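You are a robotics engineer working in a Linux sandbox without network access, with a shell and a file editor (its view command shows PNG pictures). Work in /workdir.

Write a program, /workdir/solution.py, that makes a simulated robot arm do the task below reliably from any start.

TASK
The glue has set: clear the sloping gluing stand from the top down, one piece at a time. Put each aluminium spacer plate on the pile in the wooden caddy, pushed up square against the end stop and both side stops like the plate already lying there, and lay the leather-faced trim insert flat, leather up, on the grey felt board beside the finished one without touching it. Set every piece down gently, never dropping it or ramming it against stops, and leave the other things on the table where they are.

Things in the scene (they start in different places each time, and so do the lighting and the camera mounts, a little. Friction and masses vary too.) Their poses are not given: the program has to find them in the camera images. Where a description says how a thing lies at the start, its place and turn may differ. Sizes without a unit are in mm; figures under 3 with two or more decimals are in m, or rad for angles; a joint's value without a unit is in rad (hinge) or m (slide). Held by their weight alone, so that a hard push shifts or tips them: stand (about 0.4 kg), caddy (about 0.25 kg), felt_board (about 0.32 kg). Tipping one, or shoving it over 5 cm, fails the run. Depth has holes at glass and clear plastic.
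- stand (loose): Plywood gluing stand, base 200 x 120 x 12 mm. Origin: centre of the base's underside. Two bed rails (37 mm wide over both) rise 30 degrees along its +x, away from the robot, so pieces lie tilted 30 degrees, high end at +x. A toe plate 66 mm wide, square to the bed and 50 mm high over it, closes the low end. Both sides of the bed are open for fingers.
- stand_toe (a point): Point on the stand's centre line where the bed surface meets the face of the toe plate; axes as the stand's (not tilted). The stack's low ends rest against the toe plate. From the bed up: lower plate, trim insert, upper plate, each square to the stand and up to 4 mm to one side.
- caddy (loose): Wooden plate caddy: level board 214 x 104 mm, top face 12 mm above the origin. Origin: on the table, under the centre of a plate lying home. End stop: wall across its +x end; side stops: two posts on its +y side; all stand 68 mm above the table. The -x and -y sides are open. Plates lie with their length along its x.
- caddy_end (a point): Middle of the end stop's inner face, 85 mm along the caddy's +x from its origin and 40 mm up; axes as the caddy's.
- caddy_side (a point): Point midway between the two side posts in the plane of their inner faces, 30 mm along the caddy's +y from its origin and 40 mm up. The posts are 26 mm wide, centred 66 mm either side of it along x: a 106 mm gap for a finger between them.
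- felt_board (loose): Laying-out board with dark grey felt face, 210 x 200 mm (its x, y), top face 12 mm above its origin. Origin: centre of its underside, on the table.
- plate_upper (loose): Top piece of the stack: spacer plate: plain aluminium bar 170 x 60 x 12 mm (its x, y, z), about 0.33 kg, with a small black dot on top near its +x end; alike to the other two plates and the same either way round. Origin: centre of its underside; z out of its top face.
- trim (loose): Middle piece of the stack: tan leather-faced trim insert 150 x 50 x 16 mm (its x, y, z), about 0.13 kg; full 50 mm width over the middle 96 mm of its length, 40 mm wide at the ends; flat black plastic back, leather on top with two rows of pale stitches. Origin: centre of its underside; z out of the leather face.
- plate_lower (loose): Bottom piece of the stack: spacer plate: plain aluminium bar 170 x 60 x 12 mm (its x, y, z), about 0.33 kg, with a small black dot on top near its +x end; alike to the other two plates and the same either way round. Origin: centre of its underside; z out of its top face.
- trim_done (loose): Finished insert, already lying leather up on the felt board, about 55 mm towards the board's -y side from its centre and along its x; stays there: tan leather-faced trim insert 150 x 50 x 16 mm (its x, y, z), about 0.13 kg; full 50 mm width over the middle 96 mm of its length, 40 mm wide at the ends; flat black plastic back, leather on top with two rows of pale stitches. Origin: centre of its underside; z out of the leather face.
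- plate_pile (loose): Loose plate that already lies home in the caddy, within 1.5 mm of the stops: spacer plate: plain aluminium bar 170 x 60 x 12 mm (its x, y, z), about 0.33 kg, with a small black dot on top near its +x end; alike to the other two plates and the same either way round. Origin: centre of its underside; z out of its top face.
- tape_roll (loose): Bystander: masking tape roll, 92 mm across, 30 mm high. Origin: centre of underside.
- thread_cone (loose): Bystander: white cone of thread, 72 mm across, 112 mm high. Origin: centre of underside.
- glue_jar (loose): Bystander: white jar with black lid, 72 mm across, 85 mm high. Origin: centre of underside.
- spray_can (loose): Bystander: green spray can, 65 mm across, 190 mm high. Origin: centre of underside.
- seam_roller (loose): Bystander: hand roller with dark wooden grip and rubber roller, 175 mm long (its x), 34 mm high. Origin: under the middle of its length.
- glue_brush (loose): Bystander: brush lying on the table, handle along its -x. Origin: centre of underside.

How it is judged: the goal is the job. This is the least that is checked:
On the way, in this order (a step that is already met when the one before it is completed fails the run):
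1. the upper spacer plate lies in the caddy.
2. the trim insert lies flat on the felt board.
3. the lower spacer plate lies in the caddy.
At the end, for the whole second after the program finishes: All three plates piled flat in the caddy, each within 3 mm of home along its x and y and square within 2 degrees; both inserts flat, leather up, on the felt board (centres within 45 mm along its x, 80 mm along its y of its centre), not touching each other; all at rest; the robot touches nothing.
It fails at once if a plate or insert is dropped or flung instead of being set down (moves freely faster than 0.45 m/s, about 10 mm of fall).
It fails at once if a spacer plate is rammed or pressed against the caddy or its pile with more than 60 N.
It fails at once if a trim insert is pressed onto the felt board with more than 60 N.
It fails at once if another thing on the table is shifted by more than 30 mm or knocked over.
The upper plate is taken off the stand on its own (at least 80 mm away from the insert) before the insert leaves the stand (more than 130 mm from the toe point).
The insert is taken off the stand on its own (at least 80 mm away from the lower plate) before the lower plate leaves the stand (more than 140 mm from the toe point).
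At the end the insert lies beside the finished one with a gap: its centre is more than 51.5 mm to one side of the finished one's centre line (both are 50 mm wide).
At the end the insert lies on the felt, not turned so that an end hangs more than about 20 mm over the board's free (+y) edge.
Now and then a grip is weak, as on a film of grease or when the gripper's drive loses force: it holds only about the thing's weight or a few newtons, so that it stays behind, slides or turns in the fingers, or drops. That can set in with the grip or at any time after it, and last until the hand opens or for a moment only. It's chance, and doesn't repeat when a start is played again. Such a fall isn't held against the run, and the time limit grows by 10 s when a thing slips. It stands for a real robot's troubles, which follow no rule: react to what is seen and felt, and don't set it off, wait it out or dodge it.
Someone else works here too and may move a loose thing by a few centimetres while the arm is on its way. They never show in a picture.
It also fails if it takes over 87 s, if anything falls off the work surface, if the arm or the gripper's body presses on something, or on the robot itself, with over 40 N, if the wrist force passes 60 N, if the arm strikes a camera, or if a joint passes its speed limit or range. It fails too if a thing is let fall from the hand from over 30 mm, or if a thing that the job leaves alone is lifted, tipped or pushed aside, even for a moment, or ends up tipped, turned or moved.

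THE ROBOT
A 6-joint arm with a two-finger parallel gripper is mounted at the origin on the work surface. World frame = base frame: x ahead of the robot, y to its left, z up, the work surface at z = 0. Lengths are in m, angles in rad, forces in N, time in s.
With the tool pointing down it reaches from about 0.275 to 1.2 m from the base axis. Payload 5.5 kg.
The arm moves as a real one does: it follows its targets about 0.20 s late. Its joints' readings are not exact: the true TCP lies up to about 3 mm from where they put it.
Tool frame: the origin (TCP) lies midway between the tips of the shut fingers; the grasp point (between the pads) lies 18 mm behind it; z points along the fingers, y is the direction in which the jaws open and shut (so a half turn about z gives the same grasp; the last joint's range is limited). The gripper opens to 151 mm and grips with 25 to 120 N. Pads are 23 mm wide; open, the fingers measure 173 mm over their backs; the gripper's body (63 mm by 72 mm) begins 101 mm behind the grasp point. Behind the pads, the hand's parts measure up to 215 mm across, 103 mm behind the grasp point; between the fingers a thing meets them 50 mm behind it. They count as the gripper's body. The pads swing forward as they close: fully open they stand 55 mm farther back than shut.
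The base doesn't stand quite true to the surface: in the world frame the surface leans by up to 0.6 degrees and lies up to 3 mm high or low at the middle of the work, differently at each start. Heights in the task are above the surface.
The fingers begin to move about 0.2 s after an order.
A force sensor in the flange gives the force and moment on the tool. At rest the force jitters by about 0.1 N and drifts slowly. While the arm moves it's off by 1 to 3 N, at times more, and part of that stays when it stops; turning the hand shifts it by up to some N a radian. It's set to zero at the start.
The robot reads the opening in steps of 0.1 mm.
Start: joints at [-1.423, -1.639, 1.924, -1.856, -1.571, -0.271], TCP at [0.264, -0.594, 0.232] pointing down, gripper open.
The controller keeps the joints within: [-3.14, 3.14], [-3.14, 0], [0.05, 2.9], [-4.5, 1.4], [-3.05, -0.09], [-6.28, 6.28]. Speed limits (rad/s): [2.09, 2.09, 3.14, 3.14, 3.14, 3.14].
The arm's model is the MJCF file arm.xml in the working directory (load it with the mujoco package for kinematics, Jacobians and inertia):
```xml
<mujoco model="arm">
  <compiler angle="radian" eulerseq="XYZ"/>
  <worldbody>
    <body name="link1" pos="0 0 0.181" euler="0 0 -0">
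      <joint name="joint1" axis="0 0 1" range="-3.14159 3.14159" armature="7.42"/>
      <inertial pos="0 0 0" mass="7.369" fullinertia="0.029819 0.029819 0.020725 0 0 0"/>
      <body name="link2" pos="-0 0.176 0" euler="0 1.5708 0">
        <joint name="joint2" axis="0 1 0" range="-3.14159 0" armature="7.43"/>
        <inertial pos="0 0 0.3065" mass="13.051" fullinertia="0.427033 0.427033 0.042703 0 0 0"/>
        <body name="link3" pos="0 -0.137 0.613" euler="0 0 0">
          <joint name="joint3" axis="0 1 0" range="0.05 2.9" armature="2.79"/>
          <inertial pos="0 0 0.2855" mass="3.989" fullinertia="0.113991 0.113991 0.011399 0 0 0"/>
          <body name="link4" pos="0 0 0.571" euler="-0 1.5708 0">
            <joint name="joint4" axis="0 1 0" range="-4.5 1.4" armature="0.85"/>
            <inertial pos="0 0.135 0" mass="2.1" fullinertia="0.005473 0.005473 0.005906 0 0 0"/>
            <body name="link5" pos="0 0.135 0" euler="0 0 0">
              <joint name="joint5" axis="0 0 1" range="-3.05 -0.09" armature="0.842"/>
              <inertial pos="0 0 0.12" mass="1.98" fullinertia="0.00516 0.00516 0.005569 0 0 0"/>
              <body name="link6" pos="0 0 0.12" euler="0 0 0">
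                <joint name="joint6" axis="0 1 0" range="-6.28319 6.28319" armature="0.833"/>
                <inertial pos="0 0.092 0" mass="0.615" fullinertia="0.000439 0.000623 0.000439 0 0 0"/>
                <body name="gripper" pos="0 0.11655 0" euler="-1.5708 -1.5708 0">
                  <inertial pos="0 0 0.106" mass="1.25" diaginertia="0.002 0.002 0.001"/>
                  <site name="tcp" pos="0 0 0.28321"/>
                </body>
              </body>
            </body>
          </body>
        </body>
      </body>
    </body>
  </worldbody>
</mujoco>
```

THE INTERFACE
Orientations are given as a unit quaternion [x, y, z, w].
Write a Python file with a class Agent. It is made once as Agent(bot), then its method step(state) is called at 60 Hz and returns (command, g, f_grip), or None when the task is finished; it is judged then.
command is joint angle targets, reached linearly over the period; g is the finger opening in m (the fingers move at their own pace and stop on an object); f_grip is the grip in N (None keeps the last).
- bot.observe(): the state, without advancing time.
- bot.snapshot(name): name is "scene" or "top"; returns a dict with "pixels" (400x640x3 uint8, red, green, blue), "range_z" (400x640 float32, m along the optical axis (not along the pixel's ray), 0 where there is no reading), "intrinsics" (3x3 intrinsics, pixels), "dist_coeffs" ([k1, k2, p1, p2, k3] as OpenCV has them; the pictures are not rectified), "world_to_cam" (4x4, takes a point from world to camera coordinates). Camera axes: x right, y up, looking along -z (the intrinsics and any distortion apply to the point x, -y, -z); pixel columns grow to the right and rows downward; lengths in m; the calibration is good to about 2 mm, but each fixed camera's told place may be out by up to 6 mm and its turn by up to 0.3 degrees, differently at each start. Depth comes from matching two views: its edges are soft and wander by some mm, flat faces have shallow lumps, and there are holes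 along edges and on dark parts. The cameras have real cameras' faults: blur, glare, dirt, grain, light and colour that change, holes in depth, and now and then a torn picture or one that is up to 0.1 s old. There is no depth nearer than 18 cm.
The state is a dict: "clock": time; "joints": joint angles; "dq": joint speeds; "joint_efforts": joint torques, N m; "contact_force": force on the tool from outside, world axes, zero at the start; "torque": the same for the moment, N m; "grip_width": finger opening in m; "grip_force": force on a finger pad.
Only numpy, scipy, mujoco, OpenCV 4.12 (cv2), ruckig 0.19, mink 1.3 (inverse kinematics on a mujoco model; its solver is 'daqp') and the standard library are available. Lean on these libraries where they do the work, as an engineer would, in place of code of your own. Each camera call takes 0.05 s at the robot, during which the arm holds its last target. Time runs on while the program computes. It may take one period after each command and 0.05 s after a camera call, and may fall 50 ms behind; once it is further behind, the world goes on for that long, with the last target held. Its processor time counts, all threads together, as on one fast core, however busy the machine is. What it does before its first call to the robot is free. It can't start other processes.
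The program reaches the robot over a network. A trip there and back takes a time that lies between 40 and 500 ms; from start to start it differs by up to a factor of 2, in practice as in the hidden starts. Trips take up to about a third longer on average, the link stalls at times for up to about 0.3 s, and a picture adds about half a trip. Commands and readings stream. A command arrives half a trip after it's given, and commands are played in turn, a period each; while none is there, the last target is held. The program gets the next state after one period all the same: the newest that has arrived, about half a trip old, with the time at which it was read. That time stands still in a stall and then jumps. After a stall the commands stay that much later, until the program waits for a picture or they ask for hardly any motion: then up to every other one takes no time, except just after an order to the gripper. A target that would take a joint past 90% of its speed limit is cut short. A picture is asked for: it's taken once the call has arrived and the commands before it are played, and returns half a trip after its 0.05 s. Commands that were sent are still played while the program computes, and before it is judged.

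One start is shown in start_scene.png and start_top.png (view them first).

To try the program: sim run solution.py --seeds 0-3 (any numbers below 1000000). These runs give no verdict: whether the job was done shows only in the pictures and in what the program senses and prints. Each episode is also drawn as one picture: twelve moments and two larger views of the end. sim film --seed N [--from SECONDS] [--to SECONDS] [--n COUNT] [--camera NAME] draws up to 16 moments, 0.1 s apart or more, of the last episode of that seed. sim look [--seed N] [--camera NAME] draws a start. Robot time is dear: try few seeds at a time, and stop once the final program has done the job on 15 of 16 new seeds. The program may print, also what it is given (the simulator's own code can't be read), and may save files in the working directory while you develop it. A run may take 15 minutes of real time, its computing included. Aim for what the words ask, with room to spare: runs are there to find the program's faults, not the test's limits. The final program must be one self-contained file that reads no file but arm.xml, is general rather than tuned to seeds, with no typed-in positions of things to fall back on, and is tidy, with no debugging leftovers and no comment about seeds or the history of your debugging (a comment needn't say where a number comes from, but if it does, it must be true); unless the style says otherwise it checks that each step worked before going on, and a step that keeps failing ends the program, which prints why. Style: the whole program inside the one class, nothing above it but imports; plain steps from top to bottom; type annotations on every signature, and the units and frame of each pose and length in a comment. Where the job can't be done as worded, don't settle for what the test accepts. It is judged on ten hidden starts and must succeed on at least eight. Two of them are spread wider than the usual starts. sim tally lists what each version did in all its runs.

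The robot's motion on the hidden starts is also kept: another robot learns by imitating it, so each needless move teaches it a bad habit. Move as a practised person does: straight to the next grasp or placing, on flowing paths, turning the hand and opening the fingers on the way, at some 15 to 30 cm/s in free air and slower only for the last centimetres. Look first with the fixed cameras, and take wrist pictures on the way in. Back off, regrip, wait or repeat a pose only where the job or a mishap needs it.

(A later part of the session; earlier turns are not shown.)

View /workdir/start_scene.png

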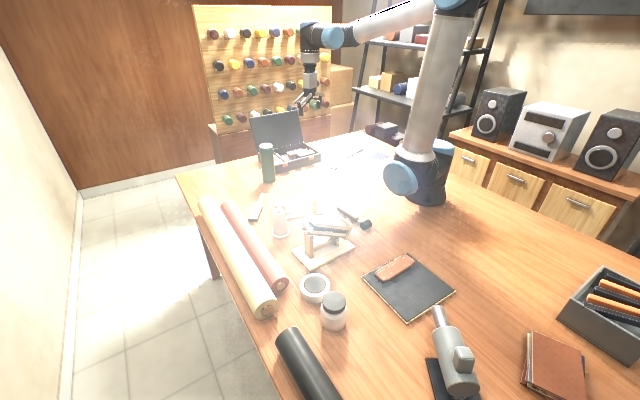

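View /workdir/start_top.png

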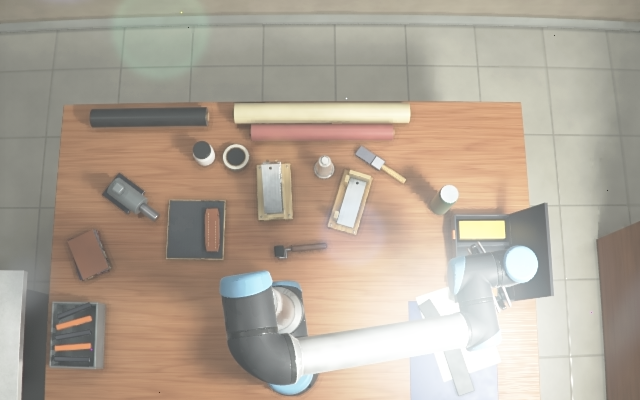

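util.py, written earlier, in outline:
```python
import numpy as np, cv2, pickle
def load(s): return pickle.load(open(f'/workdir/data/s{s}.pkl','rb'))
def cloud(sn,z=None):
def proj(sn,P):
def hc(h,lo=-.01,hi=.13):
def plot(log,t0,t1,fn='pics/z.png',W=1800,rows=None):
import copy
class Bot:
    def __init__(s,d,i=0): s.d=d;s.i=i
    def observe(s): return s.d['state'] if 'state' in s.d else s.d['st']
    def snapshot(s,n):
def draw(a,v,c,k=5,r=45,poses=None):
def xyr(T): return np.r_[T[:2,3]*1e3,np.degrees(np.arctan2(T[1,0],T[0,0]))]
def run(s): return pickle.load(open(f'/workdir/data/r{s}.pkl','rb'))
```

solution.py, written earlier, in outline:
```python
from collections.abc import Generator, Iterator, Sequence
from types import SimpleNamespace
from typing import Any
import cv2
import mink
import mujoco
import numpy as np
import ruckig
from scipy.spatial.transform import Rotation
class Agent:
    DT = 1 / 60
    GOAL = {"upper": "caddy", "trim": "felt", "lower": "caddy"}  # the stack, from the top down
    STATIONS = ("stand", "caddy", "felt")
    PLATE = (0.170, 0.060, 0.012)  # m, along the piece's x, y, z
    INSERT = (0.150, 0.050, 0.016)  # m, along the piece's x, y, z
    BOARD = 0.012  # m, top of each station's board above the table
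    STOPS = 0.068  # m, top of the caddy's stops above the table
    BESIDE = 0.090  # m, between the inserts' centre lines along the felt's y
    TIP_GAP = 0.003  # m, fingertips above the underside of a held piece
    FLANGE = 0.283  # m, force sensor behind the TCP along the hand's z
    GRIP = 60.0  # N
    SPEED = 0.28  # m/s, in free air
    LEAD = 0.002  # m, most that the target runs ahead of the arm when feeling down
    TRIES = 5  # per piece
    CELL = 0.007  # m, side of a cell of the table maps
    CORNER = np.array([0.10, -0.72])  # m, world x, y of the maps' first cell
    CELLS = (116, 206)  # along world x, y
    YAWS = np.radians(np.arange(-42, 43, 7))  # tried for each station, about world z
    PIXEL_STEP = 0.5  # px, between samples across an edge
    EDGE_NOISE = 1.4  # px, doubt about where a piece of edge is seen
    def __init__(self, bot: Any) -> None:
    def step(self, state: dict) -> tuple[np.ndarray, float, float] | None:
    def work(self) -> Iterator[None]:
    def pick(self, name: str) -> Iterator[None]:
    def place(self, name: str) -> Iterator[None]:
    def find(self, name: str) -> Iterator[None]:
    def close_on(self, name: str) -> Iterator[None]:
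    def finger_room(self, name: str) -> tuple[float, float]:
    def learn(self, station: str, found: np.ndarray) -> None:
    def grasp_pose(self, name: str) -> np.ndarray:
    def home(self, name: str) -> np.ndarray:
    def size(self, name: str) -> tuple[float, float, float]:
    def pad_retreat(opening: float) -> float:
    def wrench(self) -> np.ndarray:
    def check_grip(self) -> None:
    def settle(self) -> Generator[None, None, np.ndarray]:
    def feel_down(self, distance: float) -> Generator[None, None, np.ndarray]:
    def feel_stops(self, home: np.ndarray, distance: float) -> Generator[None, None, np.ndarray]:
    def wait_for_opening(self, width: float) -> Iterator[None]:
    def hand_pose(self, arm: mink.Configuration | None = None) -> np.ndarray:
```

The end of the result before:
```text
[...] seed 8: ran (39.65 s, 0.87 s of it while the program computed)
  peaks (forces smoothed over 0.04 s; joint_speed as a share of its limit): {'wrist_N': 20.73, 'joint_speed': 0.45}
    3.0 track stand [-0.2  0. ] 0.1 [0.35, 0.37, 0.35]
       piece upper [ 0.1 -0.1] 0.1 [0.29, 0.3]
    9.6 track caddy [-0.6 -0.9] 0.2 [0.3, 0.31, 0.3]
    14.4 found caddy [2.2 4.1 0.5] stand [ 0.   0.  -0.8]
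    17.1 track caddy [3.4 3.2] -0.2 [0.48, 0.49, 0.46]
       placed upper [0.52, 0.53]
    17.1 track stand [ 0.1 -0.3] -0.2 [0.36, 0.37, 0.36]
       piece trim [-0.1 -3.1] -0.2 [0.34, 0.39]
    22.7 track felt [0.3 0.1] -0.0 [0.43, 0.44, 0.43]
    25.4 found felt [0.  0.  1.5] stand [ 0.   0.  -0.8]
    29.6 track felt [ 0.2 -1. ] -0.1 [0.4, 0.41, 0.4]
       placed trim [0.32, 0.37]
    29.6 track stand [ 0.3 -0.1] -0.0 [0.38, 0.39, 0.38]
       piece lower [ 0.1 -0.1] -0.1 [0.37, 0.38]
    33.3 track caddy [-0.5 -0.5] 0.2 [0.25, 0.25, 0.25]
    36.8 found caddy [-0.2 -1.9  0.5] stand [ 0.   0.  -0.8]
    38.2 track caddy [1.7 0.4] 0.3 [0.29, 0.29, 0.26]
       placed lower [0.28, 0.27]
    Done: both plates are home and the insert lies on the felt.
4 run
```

```bash
cd /workdir; python - <<'E'
from util import *
np.set_printoptions(precision=2,suppress=True,linewidth=150)
L=run(5)['log'];i=np.argmax([np.linalg.norm(l['contact_force']) for l in L]);A=L[i]['A']
for l in L[i-32:i+8]: print(round(l['clock'],3),l['tag'],(l['T']-A)[:3,3]*1e3,(l['A']-A)[:3,3]*1e3,l['contact_force'],l['torque'],round(l['grip_width']*1e3,1),round(l['grip_force']))
for s in range(2,9):
    L=run(s)['log'];o=[]
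    for i in range(1,len(L)):
        if L[i]['tag']=='close_on' and L[i-1]['tag']!='close_on':
            m0=np.mean([l['torque'] for l in L[i+18:i+24]],0)
            for l in L[i+24:i+80]:
                m=(l['torque']-m0)@l['A'][:3,0]
                if abs(m)>.1: o.append(round(np.sign(m)*(l['grip_width']*1e3-(60 if len(o)!=1 else 50))/2,1));break
    pk={}
    for l in L: pk[l['tag']]=max(pk.get(l['tag'],0),round(np.linalg.norm(l['contact_force'])))
    print(s,o,pk)
plot(run(6)['log'],0,20)
E
```

View /workdir/pics/z.png

```text
25.025 feel_down [1.12 4.44 1.09] [0.98 4.39 3.09] [-1.37 -1.83 -1.24] [-0.1   0.08  0.08] 47.3 63
25.05 feel_down [1.12 4.44 0.89] [1.   4.39 2.89] [-1.22 -1.28 -1.22] [-0.11  0.06  0.08] 47.3 63
25.067 feel_down [1.12 4.44 0.75] [0.99 4.38 2.75] [-1.15 -2.02 -1.06] [-0.12  0.08  0.08] 47.3 63
25.075 feel_down [1.12 4.44 0.7 ] [0.99 4.4  2.7 ] [-0.93 -1.84 -1.07] [-0.12  0.07  0.08] 47.3 63
25.092 feel_down [1.12 4.44 0.55] [0.99 4.39 2.55] [-0.97 -2.12 -0.84] [-0.14  0.07  0.08] 47.3 63
25.117 feel_down [1.12 4.44 0.37] [1.01 4.38 2.37] [-1.24 -1.97  0.09] [-0.17  0.1   0.07] 47.3 63
25.125 feel_down [1.12 4.44 0.3 ] [1.01 4.38 2.3 ] [-1.03 -2.45  0.12] [-0.18  0.11  0.09] 47.3 63
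25.142 feel_down [1.12 4.44 0.2 ] [1.04 4.39 2.2 ] [-1.29 -2.59  0.28] [-0.21  0.12  0.09] 47.3 63
25.158 feel_down [1.12 4.44 0.06] [1.04 4.39 2.06] [-1.29 -2.98  0.43] [-0.24  0.17  0.08] 47.3 63
25.183 wait_for_opening [1.12 4.44 1.87] [1.05 4.39 1.87] [-1.37 -2.95  1.41] [-0.29  0.23  0.1 ] 47.3 64
25.192 wait_for_opening [1.12 4.44 1.87] [1.06 4.38 1.81] [-1.56 -3.01  1.81] [-0.33  0.25  0.11] 47.3 64
25.208 wait_for_opening [1.12 4.44 1.87] [1.09 4.41 1.71] [-1.6  -3.31  2.14] [-0.36  0.3   0.12] 47.3 64
25.225 wait_for_opening [1.12 4.44 1.87] [1.15 4.39 1.61] [-1.92 -3.36  2.6 ] [-0.41  0.37  0.12] 47.3 64
25.242 wait_for_opening [1.12 4.44 1.87] [1.14 4.41 1.49] [-2.28 -3.53  3.11] [-0.45  0.43  0.13] 47.3 64
25.258 wait_for_opening [1.12 4.44 1.87] [1.16 4.42 1.38] [-2.31 -3.48  3.87] [-0.51  0.49  0.14] 47.3 65
25.283 wait_for_opening [1.12 4.44 1.87] [1.21 4.44 1.25] [-2.61 -4.2   4.73] [-0.56  0.57  0.17] 47.3 65
25.292 wait_for_opening [1.12 4.44 1.87] [1.22 4.43 1.22] [-3.06 -3.99  4.49] [-0.57  0.57  0.15] 47.3 65
25.317 wait_for_opening [1.12 4.44 1.87] [1.23 4.42 1.21] [-2.9  -4.03  4.77] [-0.59  0.58  0.15] 47.3 65
25.325 wait_for_opening [1.12 4.44 1.87] [1.21 4.42 1.21] [-2.86 -4.08  4.71] [-0.61  0.59  0.18] 47.3 65
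25.35 wait_for_opening [1.12 4.44 1.87] [1.23 4.4  1.3 ] [-2.63 -3.84  3.69] [-0.63  0.57  0.15] 47.3 65
25.367 wait_for_opening [1.12 4.44 1.87] [1.2  4.41 1.34] [-2.38 -4.04  3.5 ] [-0.63  0.53  0.15] 47.3 65
25.375 wait_for_opening [1.12 4.44 1.87] [1.21 4.41 1.39] [-2.32 -3.7   2.98] [-0.63  0.5   0.13] 47.3 65
25.4 wait_for_opening [1.12 4.44 1.87] [1.2  4.38 1.47] [-2.55 -4.    2.36] [-0.65  0.42  0.13] 47.3 65
25.417 wait_for_opening [1.12 4.44 1.87] [1.17 4.37 1.49] [-2.43 -3.71  2.22] [-0.65  0.36  0.14] 47.3 64
25.433 wait_for_opening [1.12 4.44 1.87] [1.17 4.38 1.55] [-1.79 -3.81  1.53] [-0.62  0.32  0.12] 47.3 64
25.442 wait_for_opening [1.12 4.44 1.87] [1.16 4.35 1.56] [-2.11 -4.46  1.32] [-1.02  0.37  0.14] 48.0 52
25.467 wait_for_opening [1.12 4.44 1.87] [1.08 4.16 1.54] [ -2.17 -13.91  -0.91] [-4.67  0.51  0.18] 50.9 6
25.475 wait_for_opening [1.12 4.44 1.87] [1.03 3.97 1.49] [ -2.39 -19.67  -1.86] [-6.77  0.58  0.18] 52.2 8
25.5 wait_for_opening [1.12 4.44 1.87] [0.73 3.03 1.14] [ -1.56 -38.48  -4.6 ] [-13.14   0.18   0.13] 55.8 15
25.508 wait_for_opening [1.12 4.44 1.87] [0.6  2.62 0.97] [ -0.95 -43.5   -4.51] [-14.98  -0.02   0.12] 57.2 17
25.525 travel [1.12 4.44 1.88] [0.4  1.77 0.65] [ -0.21 -53.29  -5.53] [-18.42  -0.29   0.11] 59.7 21
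25.542 travel [1.12 4.44 1.91] [0.19 0.88 0.33] [ -0.38 -62.84  -5.39] [-21.88  -0.41   0.11] 62.3 25
25.558 travel [1.12 4.44 2.  ] [0. 0. 0.] [  1.06 -67.91  -5.85] [-23.56  -0.68   0.04] 64.3 27
25.583 travel [1.12 4.44 2.17] [-0.14 -0.8  -0.32] [  1.33 -62.14  -2.89] [-21.45  -0.94  -0.  ] 65.0 26
25.592 travel [1.12 4.44 2.45] [-0.13 -0.88 -0.34] [  0.64 -61.32  -2.67] [-21.08  -0.76   0.03] 65.2 25
25.608 travel [1.12 4.44 2.87] [-0.1  -0.93 -0.34] [  0.26 -59.9   -2.69] [-20.8   -0.47   0.08] 65.3 25
25.633 travel [1.12 4.44 3.46] [-0.1  -0.94 -0.34] [ -0.07 -59.79  -3.25] [-20.73  -0.38   0.09] 65.3 25
25.65 travel [1.12 4.44 4.24] [-0.12 -0.95 -0.35] [ -0.11 -59.57  -3.41] [-20.68  -0.39   0.09] 65.3 25
25.658 travel [1.12 4.44 5.24] [-0.09 -0.97 -0.34] [ -0.05 -59.43  -2.97] [-20.65  -0.41   0.08] 65.3 25
25.667 travel [1.12 4.44 6.46] [-0.11 -0.97 -0.35] [  0.19 -59.44  -3.09] [-20.61  -0.4    0.09] 65.3 25
2 [np.float64(1.2), np.float64(-2.9), np.float64(-0.4)] {'travel': 15, 'move': 5, 'settle': 5, 'feel_down': 4, 'wait_for_opening': 19, 'close_on': 16, 'feel_stops': 4, '': 1}
3 [np.float64(3.4), np.float64(-3.4), np.float64(-1.7)] {'travel': 16, 'move': 5, 'settle': 5, 'feel_down': 5, 'wait_for_opening': 22, 'close_on': 14, 'feel_stops': 5, '': 1}
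4 [np.float64(3.2), np.float64(-6.4), np.float64(-0.2)] {'travel': 16, 'move': 6, 'settle': 6, 'feel_down': 5, 'wait_for_opening': 21, 'close_on': 15, 'feel_stops': 5, '': 3}
5 [np.float64(0.7), np.float64(-6.4), np.float64(0.1)] {'travel': 68, 'move': 6, 'settle': 6, 'feel_down': 5, 'wait_for_opening': 44, 'close_on': 19, 'feel_stops': 6, '': 1}
6 [np.float64(0.2), np.float64(-2.4), np.float64(-0.4)] {'travel': 18, 'move': 5, 'settle': 7, 'feel_down': 7, 'wait_for_opening': 25, 'close_on': 17, 'feel_stops': 7, '': 3}
7 [np.float64(-0.4), np.float64(-7.2), np.float64(-1.9), np.float64(-1.9)] {'travel': 20, 'move': 6, 'settle': 6, 'feel_down': 6, 'wait_for_opening': 25, 'close_on': 22, 'feel_stops': 6, '': 3}
8 [np.float64(0.2), np.float64(-2.8), np.float64(-3.4)] {'travel': 19, 'move': 8, 'settle': 8, 'feel_down': 7, 'wait_for_opening': 23, 'close_on': 18, 'feel_stops': 7, '': 6}
```

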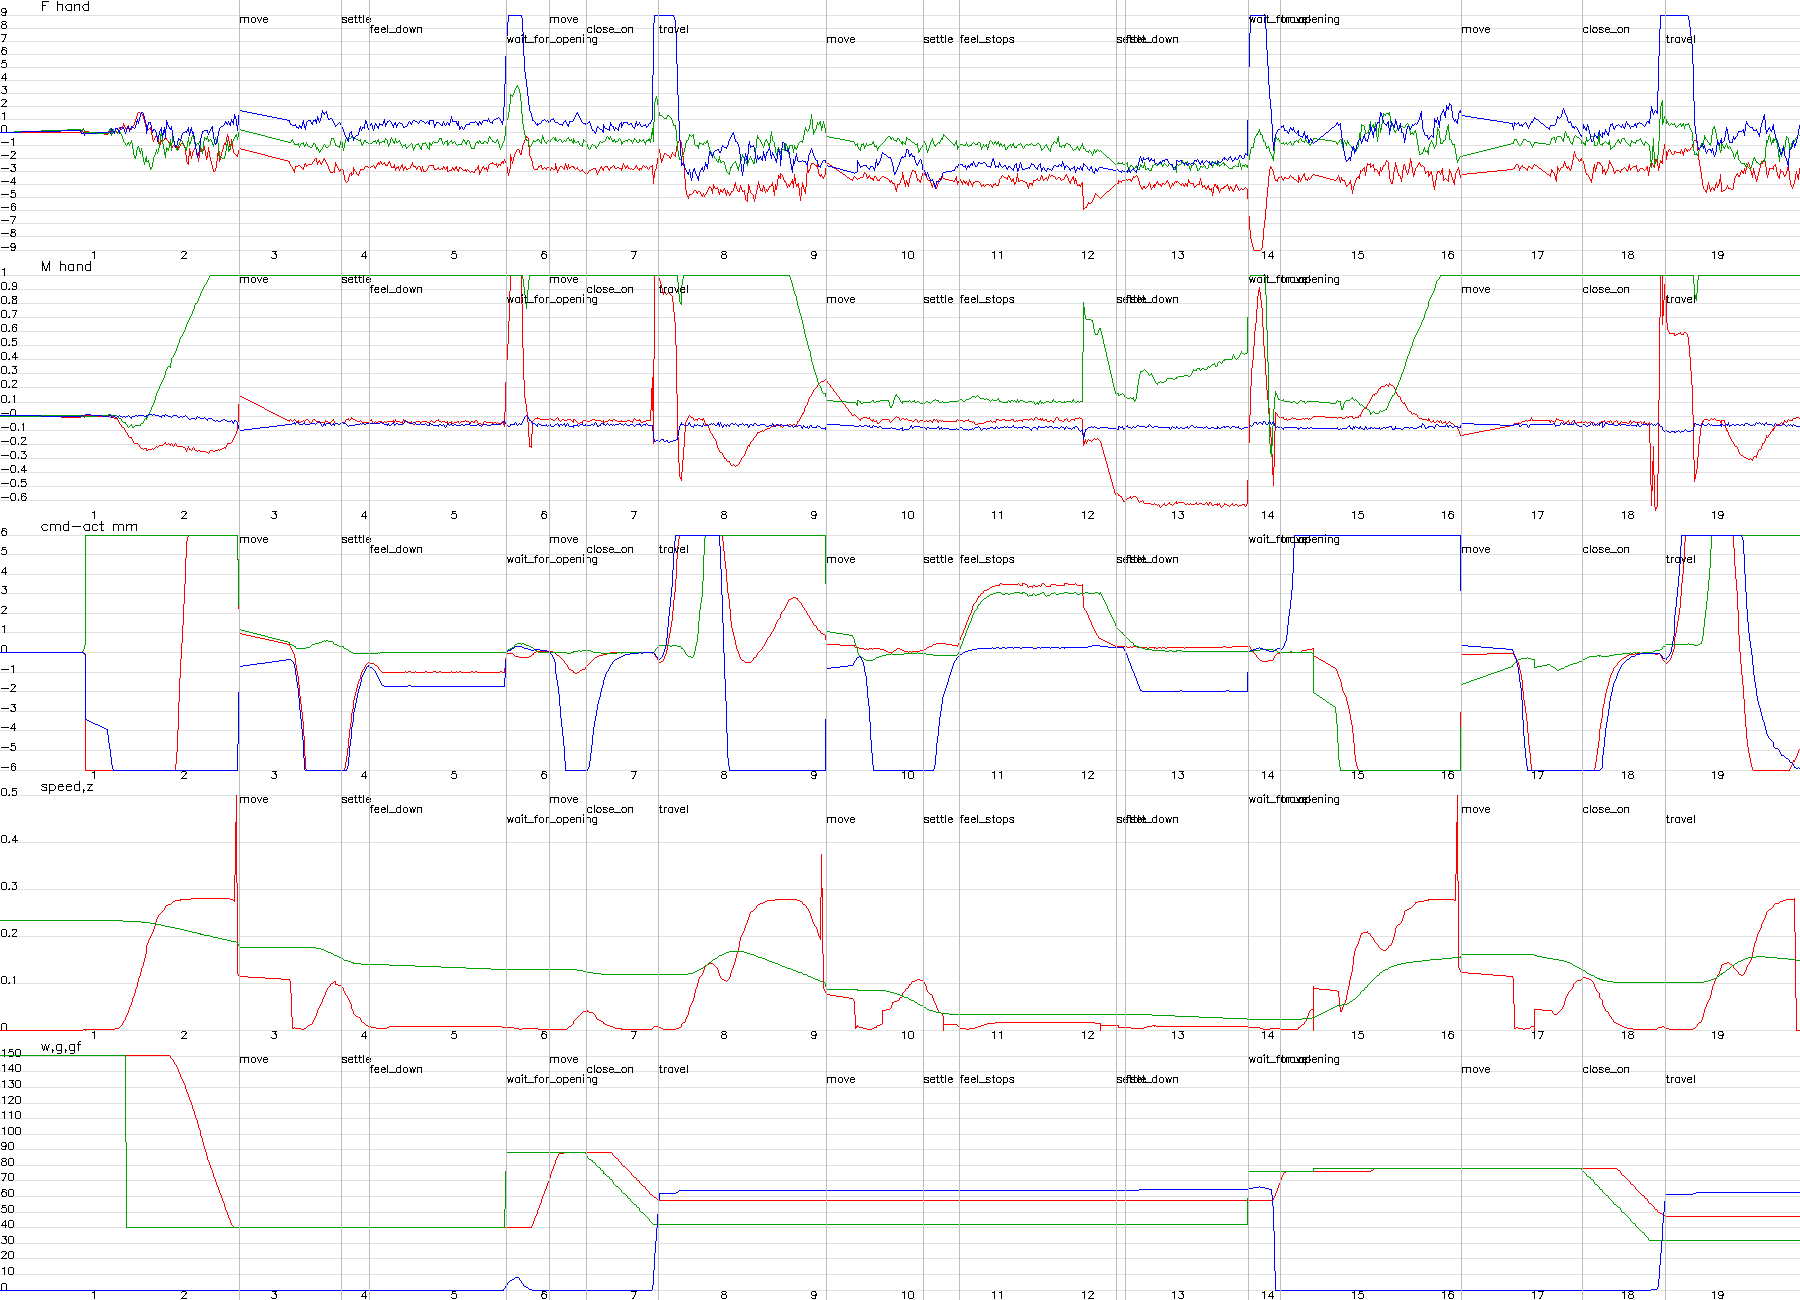

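```bash
cd /workdir; python - <<'E'
from util import *;from solution import Agent
ims=[]
for s in (5,7,8):
    d=run(s);sn=d['snaps'][3];a,vs=restore(Agent,sn);a.track(vs,'stand');c=a.pose['trim'][:3,3];row=[]
    a.track_piece(vs,'trim')
    for v in vs: row+= [draw(a,v,c,8,29,{'felt':a.pose['felt']}),draw(a,v,c,8,29)]
    ims.append(np.hstack(row))
cv2.imwrite('pics/z.png',np.vstack(ims))
sn=run(5)['snaps'];a,vs=restore(Agent,sn[0]|{'fix':sn[1]['fix'],'pose':sn[1]['pose']});a,vs2=restore(Agent,sn[4]);c=a.pose['felt'][:3,3]+[0,.05,.04]
cv2.imwrite('pics/z2.png',np.hstack([draw(a,vs[0],c,5,60,{'felt':a.pose['felt']}),draw(a,vs2[1],c,5,60)]))
E
```

View /workdir/pics/z.png

View /workdir/pics/z2.png

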